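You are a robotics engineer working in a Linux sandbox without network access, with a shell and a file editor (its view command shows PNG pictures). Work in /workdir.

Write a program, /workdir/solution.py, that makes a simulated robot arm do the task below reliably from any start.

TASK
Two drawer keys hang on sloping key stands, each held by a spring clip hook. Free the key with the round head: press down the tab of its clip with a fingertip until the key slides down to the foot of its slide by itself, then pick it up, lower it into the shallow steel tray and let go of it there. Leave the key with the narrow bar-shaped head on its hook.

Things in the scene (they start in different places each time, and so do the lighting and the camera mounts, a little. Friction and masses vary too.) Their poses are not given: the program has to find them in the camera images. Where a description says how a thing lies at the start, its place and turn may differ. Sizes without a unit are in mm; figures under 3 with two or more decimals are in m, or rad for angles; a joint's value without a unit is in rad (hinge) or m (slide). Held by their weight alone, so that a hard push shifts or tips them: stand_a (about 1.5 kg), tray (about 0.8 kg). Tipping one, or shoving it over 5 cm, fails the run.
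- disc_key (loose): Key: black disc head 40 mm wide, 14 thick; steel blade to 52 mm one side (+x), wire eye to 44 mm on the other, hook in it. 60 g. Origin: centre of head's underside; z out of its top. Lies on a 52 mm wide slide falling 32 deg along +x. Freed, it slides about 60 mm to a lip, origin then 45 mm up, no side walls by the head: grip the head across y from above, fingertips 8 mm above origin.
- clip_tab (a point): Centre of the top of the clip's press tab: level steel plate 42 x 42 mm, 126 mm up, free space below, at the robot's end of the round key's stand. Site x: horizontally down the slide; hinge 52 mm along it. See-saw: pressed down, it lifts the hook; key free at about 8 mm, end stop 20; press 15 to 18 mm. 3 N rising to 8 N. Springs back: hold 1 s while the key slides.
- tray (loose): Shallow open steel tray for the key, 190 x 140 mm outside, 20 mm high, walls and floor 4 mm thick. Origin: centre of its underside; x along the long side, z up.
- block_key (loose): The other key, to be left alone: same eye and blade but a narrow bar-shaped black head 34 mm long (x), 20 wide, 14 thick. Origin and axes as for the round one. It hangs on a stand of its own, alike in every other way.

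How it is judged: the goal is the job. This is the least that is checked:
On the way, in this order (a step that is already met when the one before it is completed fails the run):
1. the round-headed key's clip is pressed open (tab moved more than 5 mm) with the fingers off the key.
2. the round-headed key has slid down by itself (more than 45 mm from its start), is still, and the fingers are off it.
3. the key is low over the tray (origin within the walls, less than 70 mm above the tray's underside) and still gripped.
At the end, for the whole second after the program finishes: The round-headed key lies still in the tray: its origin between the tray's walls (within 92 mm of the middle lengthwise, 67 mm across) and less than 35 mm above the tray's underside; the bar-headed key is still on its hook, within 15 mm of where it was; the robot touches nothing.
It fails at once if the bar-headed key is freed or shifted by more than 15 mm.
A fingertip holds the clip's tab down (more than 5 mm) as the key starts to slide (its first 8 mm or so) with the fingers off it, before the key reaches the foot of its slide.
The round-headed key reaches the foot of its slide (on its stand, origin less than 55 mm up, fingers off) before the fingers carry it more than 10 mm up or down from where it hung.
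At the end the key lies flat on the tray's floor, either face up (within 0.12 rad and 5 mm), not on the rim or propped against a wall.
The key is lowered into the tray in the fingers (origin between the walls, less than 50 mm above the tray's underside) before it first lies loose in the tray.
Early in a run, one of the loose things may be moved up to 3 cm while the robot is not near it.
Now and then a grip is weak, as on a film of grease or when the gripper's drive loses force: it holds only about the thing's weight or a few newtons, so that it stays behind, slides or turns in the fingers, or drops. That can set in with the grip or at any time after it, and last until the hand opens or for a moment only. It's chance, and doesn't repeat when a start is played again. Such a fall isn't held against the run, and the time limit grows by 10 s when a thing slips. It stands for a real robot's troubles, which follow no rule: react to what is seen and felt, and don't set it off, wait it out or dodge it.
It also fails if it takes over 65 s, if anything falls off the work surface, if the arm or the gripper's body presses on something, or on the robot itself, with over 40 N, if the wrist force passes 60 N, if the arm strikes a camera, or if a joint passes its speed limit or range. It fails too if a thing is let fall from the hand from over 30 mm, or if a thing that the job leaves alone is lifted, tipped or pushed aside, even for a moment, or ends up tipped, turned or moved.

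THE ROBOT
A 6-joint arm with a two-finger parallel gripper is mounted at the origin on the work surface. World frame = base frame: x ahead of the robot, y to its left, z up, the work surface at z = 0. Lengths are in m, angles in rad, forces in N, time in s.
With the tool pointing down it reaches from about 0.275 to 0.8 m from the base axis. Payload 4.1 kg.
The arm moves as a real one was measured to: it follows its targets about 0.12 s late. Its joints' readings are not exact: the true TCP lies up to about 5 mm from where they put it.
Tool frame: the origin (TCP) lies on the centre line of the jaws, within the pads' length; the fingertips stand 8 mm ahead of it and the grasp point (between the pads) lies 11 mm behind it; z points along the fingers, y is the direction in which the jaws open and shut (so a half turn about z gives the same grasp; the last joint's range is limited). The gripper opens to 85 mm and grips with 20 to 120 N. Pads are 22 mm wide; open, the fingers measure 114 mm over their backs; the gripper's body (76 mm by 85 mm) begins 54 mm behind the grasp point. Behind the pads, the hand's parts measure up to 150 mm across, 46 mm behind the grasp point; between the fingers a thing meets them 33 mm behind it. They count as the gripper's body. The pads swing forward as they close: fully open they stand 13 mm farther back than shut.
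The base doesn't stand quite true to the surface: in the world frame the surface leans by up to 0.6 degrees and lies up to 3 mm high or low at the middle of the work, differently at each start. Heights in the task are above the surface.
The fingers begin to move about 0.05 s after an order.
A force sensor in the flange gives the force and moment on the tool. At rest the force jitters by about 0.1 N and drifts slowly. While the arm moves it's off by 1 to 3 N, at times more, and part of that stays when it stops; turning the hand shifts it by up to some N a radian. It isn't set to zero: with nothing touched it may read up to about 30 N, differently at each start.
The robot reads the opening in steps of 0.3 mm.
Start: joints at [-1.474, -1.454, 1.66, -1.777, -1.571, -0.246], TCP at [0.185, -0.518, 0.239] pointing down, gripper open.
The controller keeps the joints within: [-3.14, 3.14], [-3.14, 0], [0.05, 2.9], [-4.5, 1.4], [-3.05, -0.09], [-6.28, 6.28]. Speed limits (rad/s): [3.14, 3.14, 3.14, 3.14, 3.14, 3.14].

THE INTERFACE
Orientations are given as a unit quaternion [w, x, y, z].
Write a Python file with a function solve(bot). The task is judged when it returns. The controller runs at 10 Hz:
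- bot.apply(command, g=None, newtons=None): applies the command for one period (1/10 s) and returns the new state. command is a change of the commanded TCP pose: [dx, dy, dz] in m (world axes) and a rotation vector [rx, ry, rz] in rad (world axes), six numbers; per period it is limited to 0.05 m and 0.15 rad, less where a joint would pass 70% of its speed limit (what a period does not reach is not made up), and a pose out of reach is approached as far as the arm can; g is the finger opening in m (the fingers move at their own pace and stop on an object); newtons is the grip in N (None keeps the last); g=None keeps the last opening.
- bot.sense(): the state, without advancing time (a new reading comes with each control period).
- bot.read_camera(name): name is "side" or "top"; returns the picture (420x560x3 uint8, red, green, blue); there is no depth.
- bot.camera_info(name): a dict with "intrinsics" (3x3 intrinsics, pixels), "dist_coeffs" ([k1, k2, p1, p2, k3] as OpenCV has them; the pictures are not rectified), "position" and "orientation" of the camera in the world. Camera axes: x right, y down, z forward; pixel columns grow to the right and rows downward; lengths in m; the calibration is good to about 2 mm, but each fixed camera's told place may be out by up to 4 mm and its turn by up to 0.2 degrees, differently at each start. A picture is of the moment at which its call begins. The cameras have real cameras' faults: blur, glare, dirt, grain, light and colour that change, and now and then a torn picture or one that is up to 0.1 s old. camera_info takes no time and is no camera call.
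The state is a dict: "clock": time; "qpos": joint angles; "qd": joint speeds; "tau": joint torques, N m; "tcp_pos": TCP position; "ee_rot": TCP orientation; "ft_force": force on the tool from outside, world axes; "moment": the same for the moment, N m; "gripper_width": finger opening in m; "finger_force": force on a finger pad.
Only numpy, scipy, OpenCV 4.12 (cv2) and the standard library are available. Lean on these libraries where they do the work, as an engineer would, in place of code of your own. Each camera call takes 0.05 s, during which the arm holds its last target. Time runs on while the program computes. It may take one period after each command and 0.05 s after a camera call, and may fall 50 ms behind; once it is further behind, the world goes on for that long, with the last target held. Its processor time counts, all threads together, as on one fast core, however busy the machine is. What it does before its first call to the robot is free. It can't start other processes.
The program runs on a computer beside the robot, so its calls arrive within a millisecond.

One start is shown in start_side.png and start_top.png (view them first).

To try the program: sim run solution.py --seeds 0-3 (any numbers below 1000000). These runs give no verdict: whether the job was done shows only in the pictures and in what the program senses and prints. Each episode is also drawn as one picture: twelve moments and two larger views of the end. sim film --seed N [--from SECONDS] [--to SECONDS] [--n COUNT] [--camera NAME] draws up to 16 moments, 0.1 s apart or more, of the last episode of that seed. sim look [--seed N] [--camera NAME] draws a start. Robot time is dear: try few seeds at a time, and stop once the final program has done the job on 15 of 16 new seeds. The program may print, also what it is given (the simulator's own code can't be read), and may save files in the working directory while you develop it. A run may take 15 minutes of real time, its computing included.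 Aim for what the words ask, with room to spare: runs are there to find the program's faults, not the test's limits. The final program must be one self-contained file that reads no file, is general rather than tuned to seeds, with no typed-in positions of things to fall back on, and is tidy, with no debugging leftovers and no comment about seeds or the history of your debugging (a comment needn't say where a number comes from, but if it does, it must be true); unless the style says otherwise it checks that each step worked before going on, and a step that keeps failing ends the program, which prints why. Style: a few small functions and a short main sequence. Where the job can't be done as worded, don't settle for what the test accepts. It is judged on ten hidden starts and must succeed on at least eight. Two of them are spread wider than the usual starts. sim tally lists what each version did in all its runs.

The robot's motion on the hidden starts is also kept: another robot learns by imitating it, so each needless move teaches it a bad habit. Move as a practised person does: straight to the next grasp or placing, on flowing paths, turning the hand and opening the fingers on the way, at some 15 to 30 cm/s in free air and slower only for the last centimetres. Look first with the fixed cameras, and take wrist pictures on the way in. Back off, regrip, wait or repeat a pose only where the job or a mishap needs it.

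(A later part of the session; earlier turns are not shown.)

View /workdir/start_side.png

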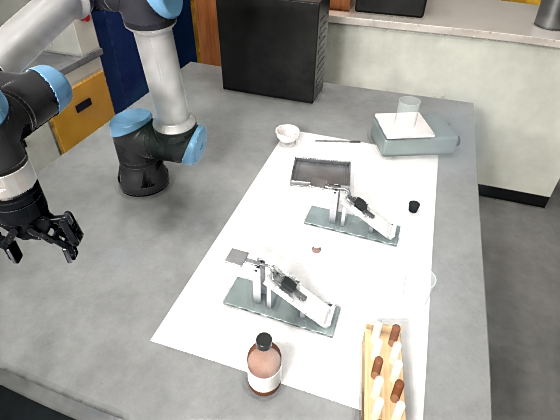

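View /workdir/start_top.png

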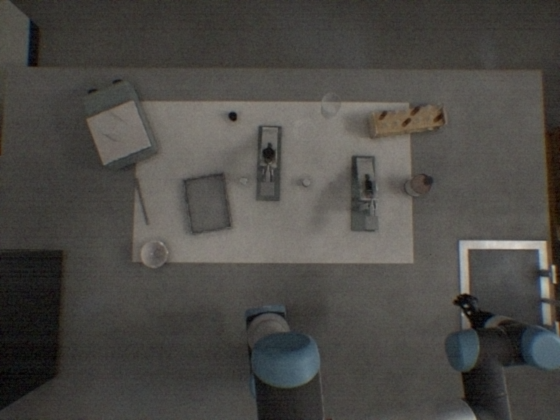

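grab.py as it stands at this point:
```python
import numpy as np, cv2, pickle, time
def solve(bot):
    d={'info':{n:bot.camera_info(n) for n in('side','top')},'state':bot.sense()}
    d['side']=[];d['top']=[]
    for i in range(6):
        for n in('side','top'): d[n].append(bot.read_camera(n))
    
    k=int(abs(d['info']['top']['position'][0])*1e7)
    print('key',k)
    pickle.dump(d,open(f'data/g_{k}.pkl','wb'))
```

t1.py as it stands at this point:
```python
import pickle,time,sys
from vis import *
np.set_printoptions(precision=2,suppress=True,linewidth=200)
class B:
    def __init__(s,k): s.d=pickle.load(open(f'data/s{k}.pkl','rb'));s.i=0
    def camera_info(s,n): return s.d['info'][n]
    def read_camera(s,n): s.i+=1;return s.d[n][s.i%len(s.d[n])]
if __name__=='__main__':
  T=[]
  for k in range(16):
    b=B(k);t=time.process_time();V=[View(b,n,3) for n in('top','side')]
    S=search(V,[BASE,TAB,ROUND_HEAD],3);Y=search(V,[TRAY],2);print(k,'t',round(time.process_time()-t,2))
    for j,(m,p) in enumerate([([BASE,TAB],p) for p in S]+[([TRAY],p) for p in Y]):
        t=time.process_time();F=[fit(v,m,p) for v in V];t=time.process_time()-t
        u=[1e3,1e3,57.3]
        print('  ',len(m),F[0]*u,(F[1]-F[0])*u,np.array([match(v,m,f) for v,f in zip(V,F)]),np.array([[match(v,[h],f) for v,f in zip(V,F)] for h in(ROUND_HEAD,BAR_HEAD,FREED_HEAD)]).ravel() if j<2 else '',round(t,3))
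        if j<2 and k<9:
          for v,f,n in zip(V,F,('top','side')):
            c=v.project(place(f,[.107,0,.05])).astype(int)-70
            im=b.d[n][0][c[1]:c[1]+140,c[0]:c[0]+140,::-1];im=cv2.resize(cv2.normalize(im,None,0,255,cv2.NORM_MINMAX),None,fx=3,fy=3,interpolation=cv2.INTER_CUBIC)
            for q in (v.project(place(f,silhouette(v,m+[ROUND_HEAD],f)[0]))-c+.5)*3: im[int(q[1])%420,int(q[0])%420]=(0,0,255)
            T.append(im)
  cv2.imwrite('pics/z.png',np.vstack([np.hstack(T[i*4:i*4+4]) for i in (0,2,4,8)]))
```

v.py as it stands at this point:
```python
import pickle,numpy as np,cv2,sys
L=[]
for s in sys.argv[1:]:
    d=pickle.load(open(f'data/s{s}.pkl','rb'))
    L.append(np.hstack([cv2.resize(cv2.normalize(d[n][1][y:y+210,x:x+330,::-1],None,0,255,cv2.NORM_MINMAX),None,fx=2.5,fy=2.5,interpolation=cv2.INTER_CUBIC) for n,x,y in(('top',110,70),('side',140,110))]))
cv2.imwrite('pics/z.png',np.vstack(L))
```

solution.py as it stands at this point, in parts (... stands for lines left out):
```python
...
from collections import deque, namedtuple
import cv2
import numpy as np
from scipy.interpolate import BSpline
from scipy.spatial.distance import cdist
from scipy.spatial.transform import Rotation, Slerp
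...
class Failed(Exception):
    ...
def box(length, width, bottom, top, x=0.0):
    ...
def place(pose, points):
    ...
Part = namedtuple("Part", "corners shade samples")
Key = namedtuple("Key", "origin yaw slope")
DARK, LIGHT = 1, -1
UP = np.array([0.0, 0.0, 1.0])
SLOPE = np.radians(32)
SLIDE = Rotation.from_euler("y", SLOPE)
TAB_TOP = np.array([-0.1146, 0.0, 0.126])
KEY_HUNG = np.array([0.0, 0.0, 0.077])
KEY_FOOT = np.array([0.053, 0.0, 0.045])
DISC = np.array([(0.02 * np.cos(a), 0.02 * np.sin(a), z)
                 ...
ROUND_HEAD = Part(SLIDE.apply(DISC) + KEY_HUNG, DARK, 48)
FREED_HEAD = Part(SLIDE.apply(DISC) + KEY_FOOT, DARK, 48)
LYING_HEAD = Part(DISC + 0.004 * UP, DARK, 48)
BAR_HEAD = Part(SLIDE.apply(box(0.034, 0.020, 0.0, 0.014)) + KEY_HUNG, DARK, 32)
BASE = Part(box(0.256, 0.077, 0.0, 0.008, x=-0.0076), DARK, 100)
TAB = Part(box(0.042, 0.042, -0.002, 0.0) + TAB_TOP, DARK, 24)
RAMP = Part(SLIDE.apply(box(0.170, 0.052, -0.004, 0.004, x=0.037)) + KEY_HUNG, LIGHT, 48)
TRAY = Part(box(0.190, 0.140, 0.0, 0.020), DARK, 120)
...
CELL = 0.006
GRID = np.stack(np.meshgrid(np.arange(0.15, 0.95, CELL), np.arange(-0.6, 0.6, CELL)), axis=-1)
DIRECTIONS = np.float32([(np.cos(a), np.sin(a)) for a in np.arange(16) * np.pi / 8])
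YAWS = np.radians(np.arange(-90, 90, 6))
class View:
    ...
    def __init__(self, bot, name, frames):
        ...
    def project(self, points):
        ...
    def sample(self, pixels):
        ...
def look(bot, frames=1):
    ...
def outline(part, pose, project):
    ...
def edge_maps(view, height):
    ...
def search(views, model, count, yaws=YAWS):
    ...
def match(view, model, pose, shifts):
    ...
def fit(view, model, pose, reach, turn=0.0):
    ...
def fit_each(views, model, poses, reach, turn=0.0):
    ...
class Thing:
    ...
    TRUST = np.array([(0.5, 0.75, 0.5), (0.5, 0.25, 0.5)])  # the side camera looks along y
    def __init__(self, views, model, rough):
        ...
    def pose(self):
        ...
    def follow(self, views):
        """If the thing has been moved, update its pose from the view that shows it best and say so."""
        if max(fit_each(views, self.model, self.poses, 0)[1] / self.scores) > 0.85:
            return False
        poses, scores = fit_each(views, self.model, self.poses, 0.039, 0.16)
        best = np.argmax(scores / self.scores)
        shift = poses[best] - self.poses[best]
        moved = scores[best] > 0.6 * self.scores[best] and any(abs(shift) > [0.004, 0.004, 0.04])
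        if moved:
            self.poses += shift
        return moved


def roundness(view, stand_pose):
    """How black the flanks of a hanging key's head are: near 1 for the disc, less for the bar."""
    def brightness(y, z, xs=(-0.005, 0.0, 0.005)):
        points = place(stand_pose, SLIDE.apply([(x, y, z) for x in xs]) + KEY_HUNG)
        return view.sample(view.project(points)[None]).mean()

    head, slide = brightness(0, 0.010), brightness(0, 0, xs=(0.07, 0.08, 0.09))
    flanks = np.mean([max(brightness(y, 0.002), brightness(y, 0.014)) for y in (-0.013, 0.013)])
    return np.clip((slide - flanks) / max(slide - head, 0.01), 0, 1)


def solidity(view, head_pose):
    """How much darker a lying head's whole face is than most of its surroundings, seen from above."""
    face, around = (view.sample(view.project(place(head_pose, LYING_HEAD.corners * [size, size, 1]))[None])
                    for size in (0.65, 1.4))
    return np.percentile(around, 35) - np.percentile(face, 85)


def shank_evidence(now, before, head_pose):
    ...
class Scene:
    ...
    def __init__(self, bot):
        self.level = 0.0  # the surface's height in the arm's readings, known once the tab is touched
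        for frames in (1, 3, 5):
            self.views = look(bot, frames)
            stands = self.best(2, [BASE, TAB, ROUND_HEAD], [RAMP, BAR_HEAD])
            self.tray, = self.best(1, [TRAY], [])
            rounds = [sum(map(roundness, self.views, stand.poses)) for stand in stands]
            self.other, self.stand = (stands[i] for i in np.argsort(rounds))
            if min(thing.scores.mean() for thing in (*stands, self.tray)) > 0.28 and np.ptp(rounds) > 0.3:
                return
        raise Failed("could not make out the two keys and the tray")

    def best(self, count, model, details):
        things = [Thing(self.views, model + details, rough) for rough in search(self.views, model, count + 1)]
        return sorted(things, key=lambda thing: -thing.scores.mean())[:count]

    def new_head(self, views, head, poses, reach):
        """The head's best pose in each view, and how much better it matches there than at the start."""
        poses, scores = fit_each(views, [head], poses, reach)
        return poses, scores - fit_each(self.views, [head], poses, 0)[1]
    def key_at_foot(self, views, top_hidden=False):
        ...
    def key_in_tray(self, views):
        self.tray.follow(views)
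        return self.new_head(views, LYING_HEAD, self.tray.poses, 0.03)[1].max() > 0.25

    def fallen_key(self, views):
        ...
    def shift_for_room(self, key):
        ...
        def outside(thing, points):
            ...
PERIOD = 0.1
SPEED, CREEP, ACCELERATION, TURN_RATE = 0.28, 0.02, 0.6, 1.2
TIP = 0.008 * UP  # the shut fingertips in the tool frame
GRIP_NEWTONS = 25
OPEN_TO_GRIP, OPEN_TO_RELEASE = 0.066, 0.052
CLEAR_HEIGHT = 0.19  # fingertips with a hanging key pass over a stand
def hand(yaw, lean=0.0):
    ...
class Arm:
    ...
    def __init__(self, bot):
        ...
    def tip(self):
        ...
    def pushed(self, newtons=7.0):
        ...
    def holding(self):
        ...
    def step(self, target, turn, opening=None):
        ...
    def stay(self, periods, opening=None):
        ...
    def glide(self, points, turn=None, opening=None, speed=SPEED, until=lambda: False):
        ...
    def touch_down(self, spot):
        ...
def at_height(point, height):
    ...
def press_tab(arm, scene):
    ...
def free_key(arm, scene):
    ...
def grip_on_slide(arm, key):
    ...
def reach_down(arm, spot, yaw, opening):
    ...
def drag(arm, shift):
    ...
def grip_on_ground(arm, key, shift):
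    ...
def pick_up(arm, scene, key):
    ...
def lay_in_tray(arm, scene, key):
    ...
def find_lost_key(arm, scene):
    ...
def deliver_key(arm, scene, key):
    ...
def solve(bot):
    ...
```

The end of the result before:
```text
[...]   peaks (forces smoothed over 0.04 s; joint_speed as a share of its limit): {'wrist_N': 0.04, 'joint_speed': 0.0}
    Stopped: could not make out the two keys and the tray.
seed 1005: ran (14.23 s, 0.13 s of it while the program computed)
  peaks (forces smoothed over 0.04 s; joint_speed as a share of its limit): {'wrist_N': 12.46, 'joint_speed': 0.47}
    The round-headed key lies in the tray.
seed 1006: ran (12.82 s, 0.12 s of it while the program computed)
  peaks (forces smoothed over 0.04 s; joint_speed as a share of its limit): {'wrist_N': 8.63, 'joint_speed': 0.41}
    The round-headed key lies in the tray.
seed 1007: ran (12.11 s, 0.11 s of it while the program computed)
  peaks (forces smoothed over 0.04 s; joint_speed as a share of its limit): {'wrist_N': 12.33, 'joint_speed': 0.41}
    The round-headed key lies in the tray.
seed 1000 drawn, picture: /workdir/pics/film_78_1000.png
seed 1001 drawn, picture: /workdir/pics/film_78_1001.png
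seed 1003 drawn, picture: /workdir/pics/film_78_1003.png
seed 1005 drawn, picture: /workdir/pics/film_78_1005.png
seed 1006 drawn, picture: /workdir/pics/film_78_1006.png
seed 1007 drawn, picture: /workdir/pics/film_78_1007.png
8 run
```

```bash
cd /workdir; for q in 1002 1004; do sim run grab.py --seeds $q | grep -E "^seed|key" | paste - - | awk '{print $2,$NF}' | tr -d : | while read s k; do mv data/g_$k.pkl data/s$s.pkl; done; done
cat > t4.py <<'E'
from t1 import B
from solution import *
import sys
for k in sys.argv[1:]:
    V=look(B(k),1)
    for m,d,n in(([BASE,TAB,ROUND_HEAD],[RAMP,BAR_HEAD],4),([TRAY],[],4)):
        for r in search(V,m,n):
            t=Thing(V,m+d,r);print(k,r,t.poses.ravel(),t.scores,np.array(list(map(roundness,V,t.poses))) if d else '')
E
python3 t4.py 1002 1004; python3 v.py 1002 1004
```

View /workdir/pics/z.png

```text
1002 [ 0.59 -0.26 -0.31] [ 0.6  -0.26 -0.28  0.6  -0.26 -0.27] [0.41 0.56] [0.49 0.54]
1002 [0.61 0.23 0.21] [0.61 0.24 0.23 0.61 0.23 0.23] [0.48 0.6 ] [0.89 0.25]
1002 [ 0.83 -0.46 -1.26] [ 0.83 -0.46 -1.34  0.82 -0.46 -1.25] [0.25 0.19] [0.89 0.09]
1002 [ 0.82 -0.37  1.47] [ 0.82 -0.36  1.49  0.81 -0.36  1.47] [0.19 0.22] [0.96 0.09]
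1002 [ 0.62 -0.02  0.  ] [ 0.63 -0.02 -0.06  0.63 -0.03 -0.05] [0.55 0.69] 
1002 [ 0.64 -0.24 -0.42] [ 0.63 -0.24 -0.31  0.63 -0.24 -0.31] [0.28 0.35] 
1002 [0.64 0.26 0.1 ] [0.63 0.27 0.21 0.63 0.27 0.21] [0.27 0.42] 
1002 [ 0.82 -0.4  -1.47] [ 0.8  -0.42 -1.52  0.83 -0.39 -1.46] [0.19 0.23] 
1004 [ 0.59 -0.29 -0.21] [ 0.58 -0.29 -0.22  0.59 -0.29 -0.21] [0.41 0.53] [0.57 0.64]
1004 [ 0.57  0.22 -0.1 ] [ 0.58  0.22 -0.08  0.58  0.22 -0.1 ] [0.47 0.59] [0.91 0.48]
1004 [ 0.83 -0.47 -1.47] [ 0.82 -0.46 -1.36  0.83 -0.46 -1.43] [0.23 0.21] [0.91 1.  ]
1004 [ 0.8  -0.37  1.47] [ 0.81 -0.36  1.48  0.81 -0.36  1.41] [0.17 0.23] [0.62 0.36]
1004 [ 0.66  0.07 -0.1 ] [ 0.66  0.07 -0.1   0.66  0.07 -0.09] [0.45 0.65] 
1004 [ 0.62 -0.28 -0.21] [ 0.61 -0.27 -0.23  0.62 -0.27 -0.21] [0.29 0.39] 
1004 [ 0.61  0.21 -0.31] [ 0.6   0.22 -0.42  0.62  0.23 -0.37] [0.19 0.28] 
1004 [ 0.82 -0.38 -1.47] [ 0.82 -0.38 -1.58  0.82 -0.39 -1.42] [0.17 0.2 ]
```

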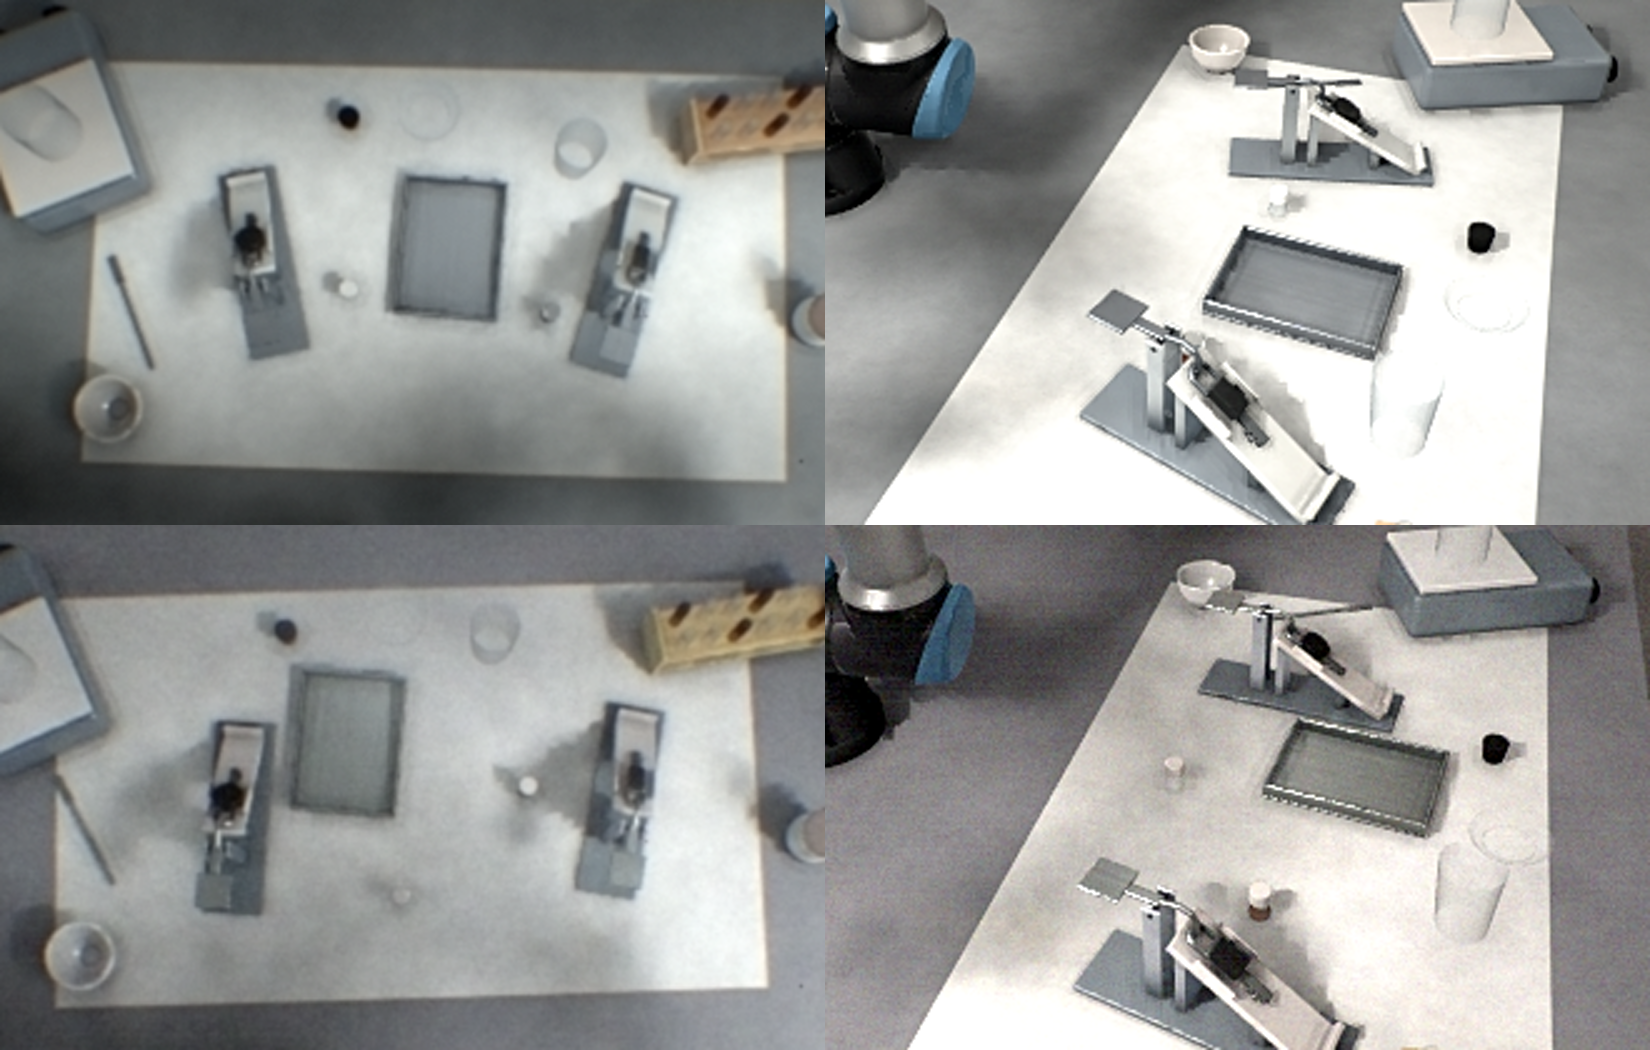

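```bash
cd /workdir; sed -i 's/range(6)/range(2)/' grab.py; sim run grab.py --seeds 40-79 | grep -E "^seed|key" | paste - - | awk '{print $2,$NF}' | tr -d : | while read s k; do mv data/g_$k.pkl data/s$s.pkl; done
python3 - <<'E'
s=open('solution.py').read()
def rep(a,b):
    global s
    assert a in s,a
    s=s.replace(a,b)
rep("def roundness(view, stand_pose)","def flank_darkness(view, stand_pose)")
rep('''def solidity''','''def roundness(views, stand):
    """Evidence that this stand holds the round key. The side view counts little: walls hide the flanks."""
    top, side = map(flank_darkness, views, stand.poses)
    disc, bar = (fit(views[0], [head], stand.poses[0], 0)[1] for head in (ROUND_HEAD, BAR_HEAD))
    return top + 0.25 * side + 2 * (disc - bar)


def solidity''')
rep('''            stands = self.best(2, [BASE, TAB, ROUND_HEAD], [RAMP, BAR_HEAD])
            self.tray, = self.best(1, [TRAY], [])
            rounds = [sum(map(roundness, self.views, stand.poses)) for stand in stands]''','''            stands = self.best([BASE, TAB, ROUND_HEAD], details=[RAMP, BAR_HEAD])[:2]
            self.tray = max(self.best([TRAY]), key=lambda tray: tray.scores.mean() * apart(tray, stands))
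            rounds = [roundness(self.views, stand) for stand in stands]''')
rep("> 0.28 and np.ptp(rounds) > 0.3","> 0.22 and np.ptp(rounds) > 0.25 / frames")
rep('''    def best(self, count, model, details):
        things = [Thing(self.views, model + details, rough) for rough in search(self.views, model, count + 1)]
        return sorted(things, key=lambda thing: -thing.scores.mean())[:count]''','''    def best(self, model, details=()):
        """Candidates for the model, the best match first."""
        things = [Thing(self.views, [*model, *details], rough) for rough in search(self.views, model, 4)]
        return sorted(things, key=lambda thing: -thing.scores.mean())''')
rep('''def flank_darkness''','''def apart(thing, others):
    return all(np.linalg.norm((thing.pose - other.pose)[:2]) > 0.08 for other in others)


def flank_darkness''')
open('solution.py','w').write(s)
E
cat > t5.py <<'E'
from t1 import B
from solution import *
R=[]
for k in [*range(80),1002,1004]:
  for o in(0,1):
    b=B(k);b.i=o
    try:s=Scene(b)
    except Failed: print(k,'FAILED');continue
    r=[roundness(s.views,t) for t in(s.stand,s.other)]
    R.append([k,b.i-o,*r,r[0]-r[1],*[t.scores.mean() for t in(s.stand,s.other,s.tray)],*abs(s.stand.poses[0]-s.stand.poses[1])*[1e3,1e3,57],*abs(s.tray.poses[0]-s.tray.poses[1])[:2]*1e3,np.hypot(*place(s.stand.pose,KEY_FOOT)[:2]),abs(s.stand.pose[2])])
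R=np.array(R)
for i,n in enumerate('k frames round bar gap s o t dx dy dyaw tx ty reach yaw'.split()):
    o=np.argsort(R[:,i]);print(n,*['%d:%.2f'%(R[j,0],R[j,i]) for j in o[:7]],'...',*['%d:%.2f'%(R[j,0],R[j,i]) for j in o[-7:]])
E
python3 t5.py
```

```text
k 0:0.00 0:0.00 1:1.00 1:1.00 2:2.00 2:2.00 3:3.00 ... 78:78.00 79:79.00 79:79.00 1002:1002.00 1002:1002.00 1004:1004.00 1004:1004.00
frames 0:2.00 0:2.00 1:2.00 1:2.00 2:2.00 2:2.00 3:2.00 ... 78:2.00 79:2.00 79:2.00 1002:2.00 1002:2.00 1004:2.00 1004:2.00
round 33:1.15 33:1.15 50:1.15 50:1.16 61:1.20 0:1.21 0:1.21 ... 63:1.59 63:1.59 36:1.59 1:1.61 1:1.61 67:1.63 23:1.64
bar 65:-0.27 65:-0.25 25:-0.19 12:-0.15 25:-0.15 12:-0.14 67:-0.05 ... 11:0.71 62:0.74 62:0.74 0:0.80 0:0.81 76:0.86 76:0.89
gap 0:0.40 0:0.40 76:0.43 76:0.46 62:0.50 62:0.50 61:0.63 ... 69:1.50 65:1.52 63:1.52 1:1.60 1:1.60 67:1.63 67:1.68
s 71:0.33 71:0.33 74:0.37 74:0.37 31:0.38 31:0.38 11:0.41 ... 73:0.55 16:0.55 73:0.55 40:0.56 40:0.56 55:0.56 55:0.56
o 31:0.34 31:0.34 71:0.39 71:0.39 39:0.41 39:0.41 0:0.41 ... 56:0.53 69:0.54 69:0.54 78:0.54 78:0.54 24:0.55 24:0.55
t 31:0.32 31:0.32 74:0.37 74:0.38 71:0.38 71:0.38 11:0.43 ... 17:0.63 33:0.63 17:0.63 60:0.63 60:0.63 42:0.65 42:0.66
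dx 4:0.00 14:0.00 14:0.00 28:0.00 28:0.00 20:0.00 20:0.00 ... 60:9.00 9:10.00 9:11.00 40:12.00 40:12.00 31:12.00 31:12.00
dy 4:0.00 4:0.00 37:0.00 56:0.00 54:0.00 56:0.00 37:0.00 ... 14:10.00 63:12.00 63:12.00 10:12.00 10:13.00 24:17.00 24:17.00
dyaw 30:0.00 30:0.00 28:0.00 28:0.00 21:0.00 21:0.00 47:0.00 ... 10:2.28 0:2.28 0:2.28 33:2.28 33:2.28 13:2.85 13:2.85
tx 4:0.00 4:0.00 59:0.00 44:0.00 46:0.00 46:0.00 36:0.00 ... 74:11.00 75:11.00 66:11.00 75:11.00 66:11.00 40:16.00 40:16.00
ty 4:0.00 16:0.00 16:1.00 4:1.00 25:1.00 25:1.00 38:2.00 ... 77:19.00 31:19.00 24:23.00 24:23.00 71:24.00 71:24.00 44:30.00
reach 45:0.54 45:0.54 22:0.55 22:0.55 37:0.55 37:0.55 54:0.55 ... 0:0.75 6:0.75 6:0.75 60:0.76 60:0.76 77:0.76 77:0.76
yaw 12:0.01 12:0.01 45:0.01 45:0.01 58:0.01 58:0.01 5:0.01 ... 19:0.51 11:0.52 11:0.52 21:0.65 21:0.65 15:0.69 15:0.69
```

```bash
cd /workdir; sed -i 's|best = np.argmax(scores / self.scores)|best = np.argmax(scores / self.scores * [1.15, 1.0])  # the top view is the more exact|; s|self.tray.poses, 0.03)|self.tray.poses, 0.039)|' solution.py
cat > fmt.sh <<'E'
grep -vE "printed|drawn" | sed -E 's/peaks.*wrist_N.: /F /; s/, [0-9.]+ s of it.*//' | paste - - -
E
for s in 40 44 71 77 1002 1004; do sim run solution.py --seeds $s | grep -v "^1 run"; done | tee f2.txt | bash fmt.sh
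```

```text
seed 40: ran (13.59 s	  F 8.67, 'joint_speed': 0.39}	    The round-headed key lies in the tray.
seed 44: ran (13.27 s	  F 7.18, 'joint_speed': 0.35}	    The round-headed key lies in the tray.
seed 71: ran (12.2 s	  F 7.38, 'joint_speed': 0.4}	    The round-headed key lies in the tray.
seed 77: ran (13.35 s	  F 6.2, 'joint_speed': 0.5}	    The round-headed key lies in the tray.
seed 1002: ran (13.37 s	  F 8.31, 'joint_speed': 0.47}	    The round-headed key lies in the tray.
seed 1004: ran (12.71 s	  F 8.32, 'joint_speed': 0.56}	    The round-headed key lies in the tray.
```

```bash
cd /workdir; sim run solution.py --seeds 2000-2015 | tee f3.txt | bash fmt.sh
python3 - <<'E'
import re,cv2,numpy as np
F=re.findall(r'picture: (\S+)',open('f3.txt').read()+open('f2.txt').read())
T=[]
for f in F:
    im=cv2.imread(f)[675+105:675+365,600+190:600+490]
    T.append(cv2.putText(cv2.resize(cv2.normalize(im,None,0,255,cv2.NORM_MINMAX),None,fx=1.55,fy=1.55,interpolation=cv2.INTER_CUBIC),f.split('_')[-1][:-4],(5,22),0,.7,(0,0,255),2))
T+=[T[0]*0]*(24-len(T))
for j in(0,1):cv2.imwrite(f'pics/end{j}.png',np.vstack([np.hstack(T[j*12+i*4:j*12+i*4+4]) for i in range(3)]))
E
```

View /workdir/pics/end0.png

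View /workdir/pics/end1.png

```text
seed 2000: ran (11.98 s	  F 6.25, 'joint_speed': 0.43}	    The round-headed key lies in the tray.
seed 2001: ran (14.0 s	  F 7.24, 'joint_speed': 0.35}	    The round-headed key lies in the tray.
seed 2002: ran (12.79 s	  F 9.58, 'joint_speed': 0.42}	    The round-headed key lies in the tray.
seed 2003: ran (12.35 s	  F 11.35, 'joint_speed': 0.38}	    The round-headed key lies in the tray.
seed 2004: ran (12.49 s	  F 14.21, 'joint_speed': 0.42}	    The round-headed key lies in the tray.
seed 2005: ran (12.75 s	  F 11.32, 'joint_speed': 0.35}	    The round-headed key lies in the tray.
seed 2006: ran (12.17 s	  F 12.69, 'joint_speed': 0.44}	    The round-headed key lies in the tray.
seed 2007: ran (12.56 s	  F 6.94, 'joint_speed': 0.36}	    The round-headed key lies in the tray.
seed 2008: ran (14.6 s	  F 6.32, 'joint_speed': 0.36}	    The round-headed key lies in the tray.
seed 2009: ran (13.08 s	  F 6.72, 'joint_speed': 0.33}	    The round-headed key lies in the tray.
seed 2010: ran (13.35 s	  F 6.7, 'joint_speed': 0.57}	    The round-headed key lies in the tray.
seed 2011: ran (12.77 s	  F 9.61, 'joint_speed': 0.43}	    The round-headed key lies in the tray.
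seed 2012: ran (13.17 s	  F 10.27, 'joint_speed': 0.36}	    The round-headed key lies in the tray.
seed 2013: ran (14.56 s	  F 7.4, 'joint_speed': 0.43}	    The round-headed key lies in the tray.
seed 2014: ran (13.48 s	  F 10.61, 'joint_speed': 0.47}	    The round-headed key lies in the tray.
seed 2015: ran (14.47 s	  F 10.92, 'joint_speed': 0.34}	    The round-headed key lies in the tray.
16 run
```

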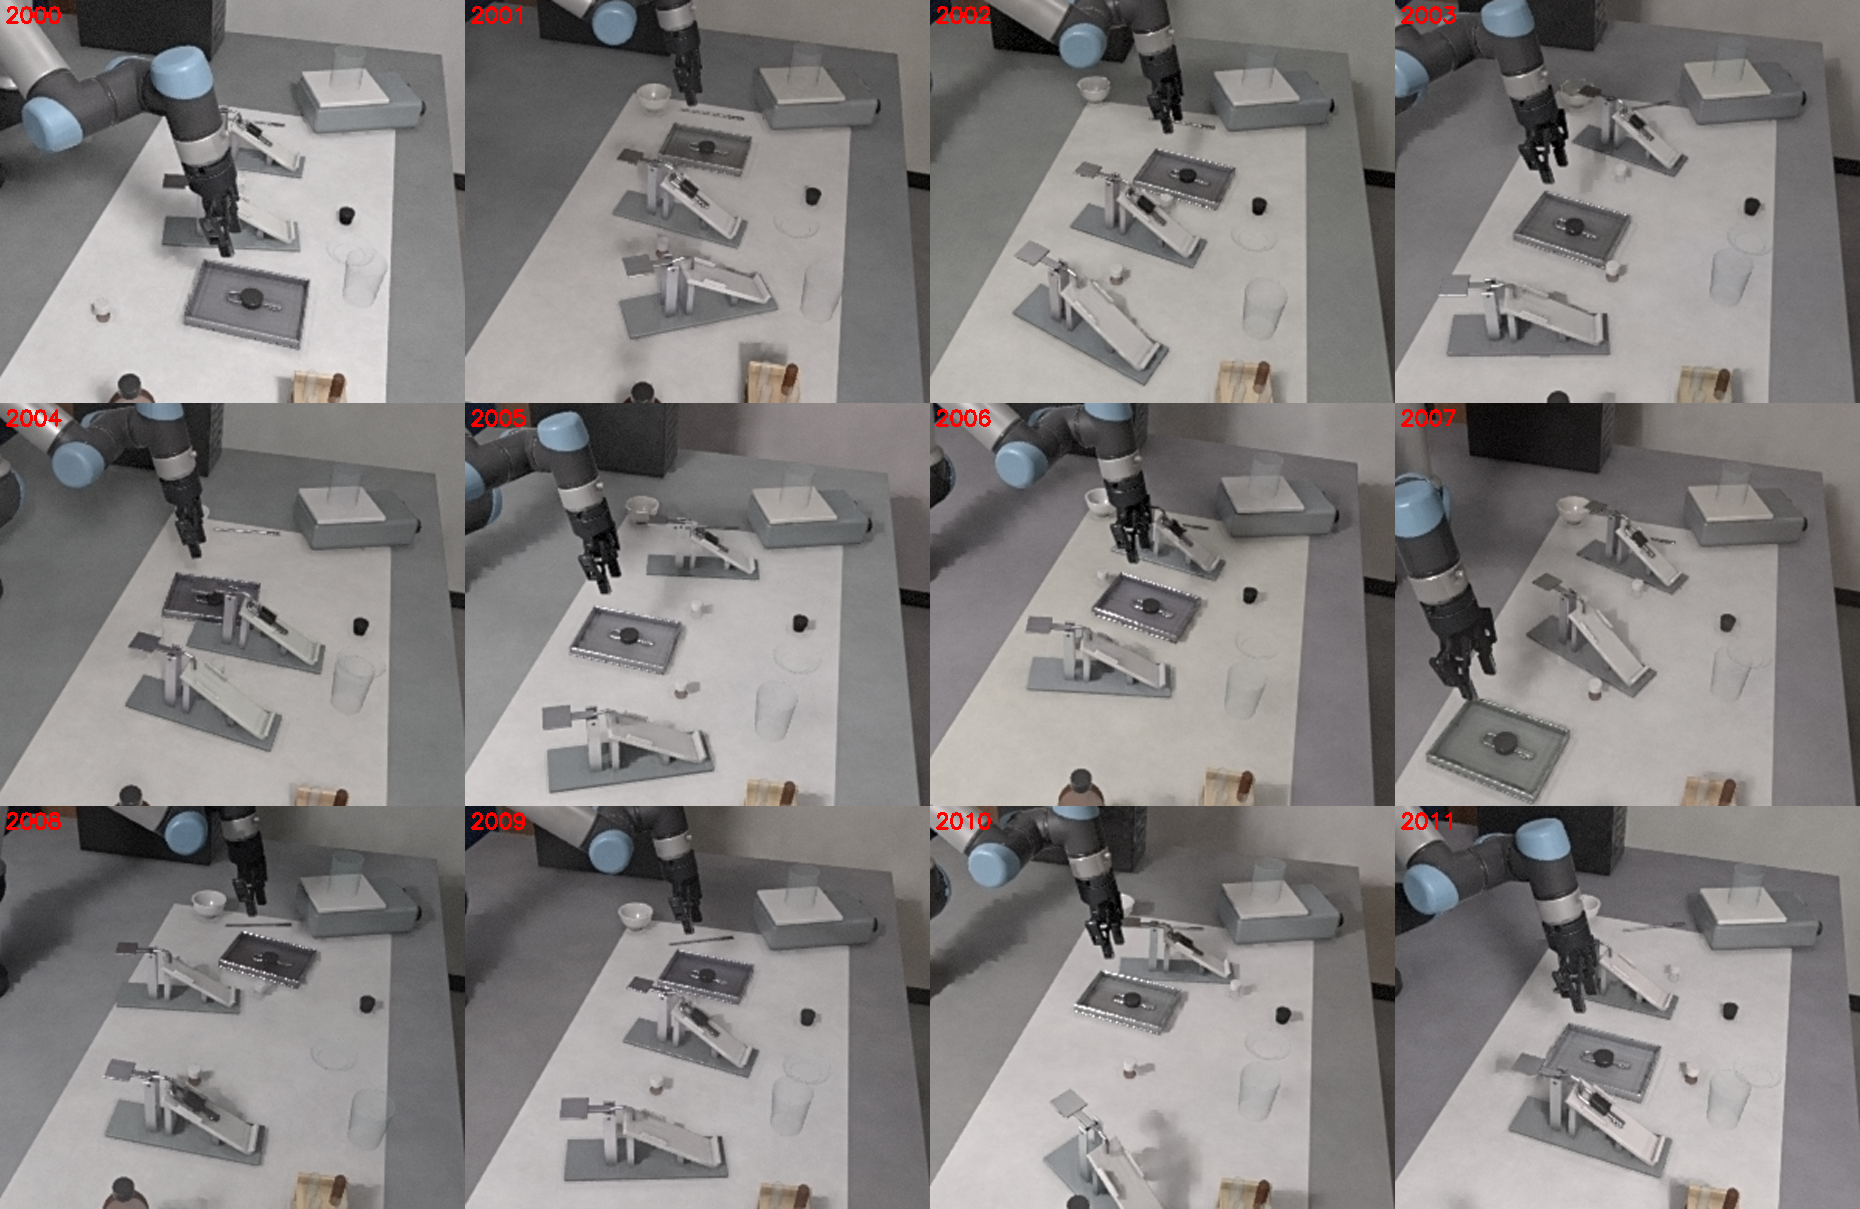

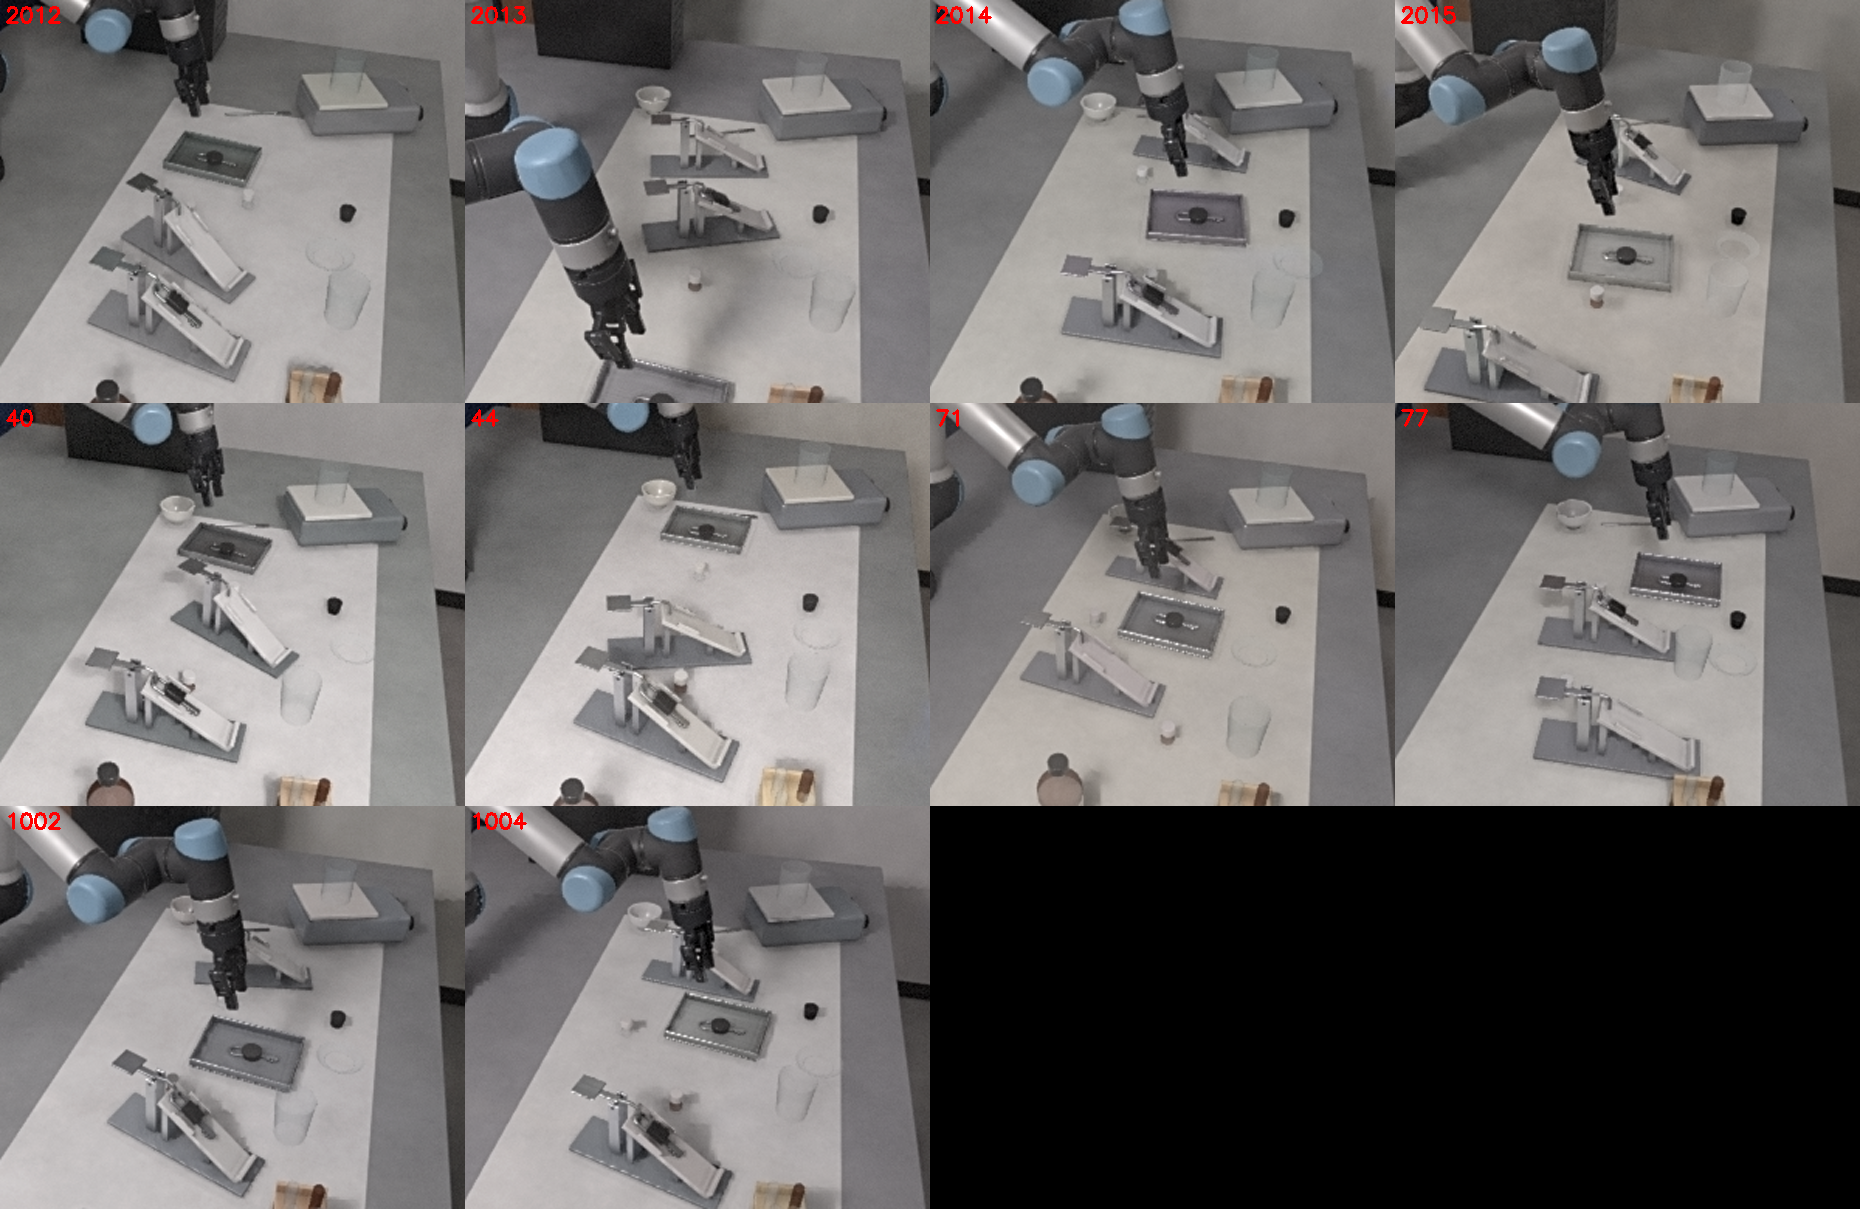

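```bash
cd /workdir; python3 -c "
import cv2,glob,numpy as np
cv2.imwrite('pics/z.png',cv2.resize(np.vstack([cv2.imread(glob.glob(f'pics/film_*_{s}.png')[0])[675:] for s in(2004,2013)]),None,fx=1.5,fy=1.5,interpolation=cv2.INTER_CUBIC))"; grep -nE "print|#D|open\(|seed" solution.py; wc -l solution.py; sim tally | tail -8 | cut -c1-250
```

View /workdir/pics/z.png

```text
516:        print("The round-headed key lies in the tray.")
518:        print(f"Stopped: {reason}.")
518 solution.py
version 18, dev.py: 1 runs, on seeds 23; peak wrist force 60 N, highest fall 58 mm, largest shift of a thing to be left alone 0 mm
version 19, dev.py: 2 runs, on seeds 21,25; peak wrist force 15 N, highest fall 69 mm, largest shift of a thing to be left alone 203 mm
version 20, dev.py: 1 runs, on seeds 23; peak wrist force 6 N, highest fall 60 mm, largest shift of a thing to be left alone 0 mm
version 21, dev.py: 1 runs, on seeds 27; peak wrist force 9 N, highest fall 102 mm, largest shift of a thing to be left alone 1 mm
version 22, dev.py: 1 runs, on seeds 31; peak wrist force 19 N, highest fall 107 mm, largest shift of a thing to be left alone 188 mm
version 23, solution.py: 8 runs, on seeds 1000-1007; peak wrist force 12 N, highest fall 5 mm, largest shift of a thing to be left alone 0 mm
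version 24, grab.py: 40 runs, on seeds 40-79; peak wrist force 0 N, highest fall 0 mm, largest shift of a thing to be left alone 0 mm
version 25, solution.py as it stands: 22 runs, on seeds 40,44,71,77,1002,1004,2000-2015; peak wrist force 14 N, highest fall 5 mm, largest shift of a thing to be left alone 104 mm
```

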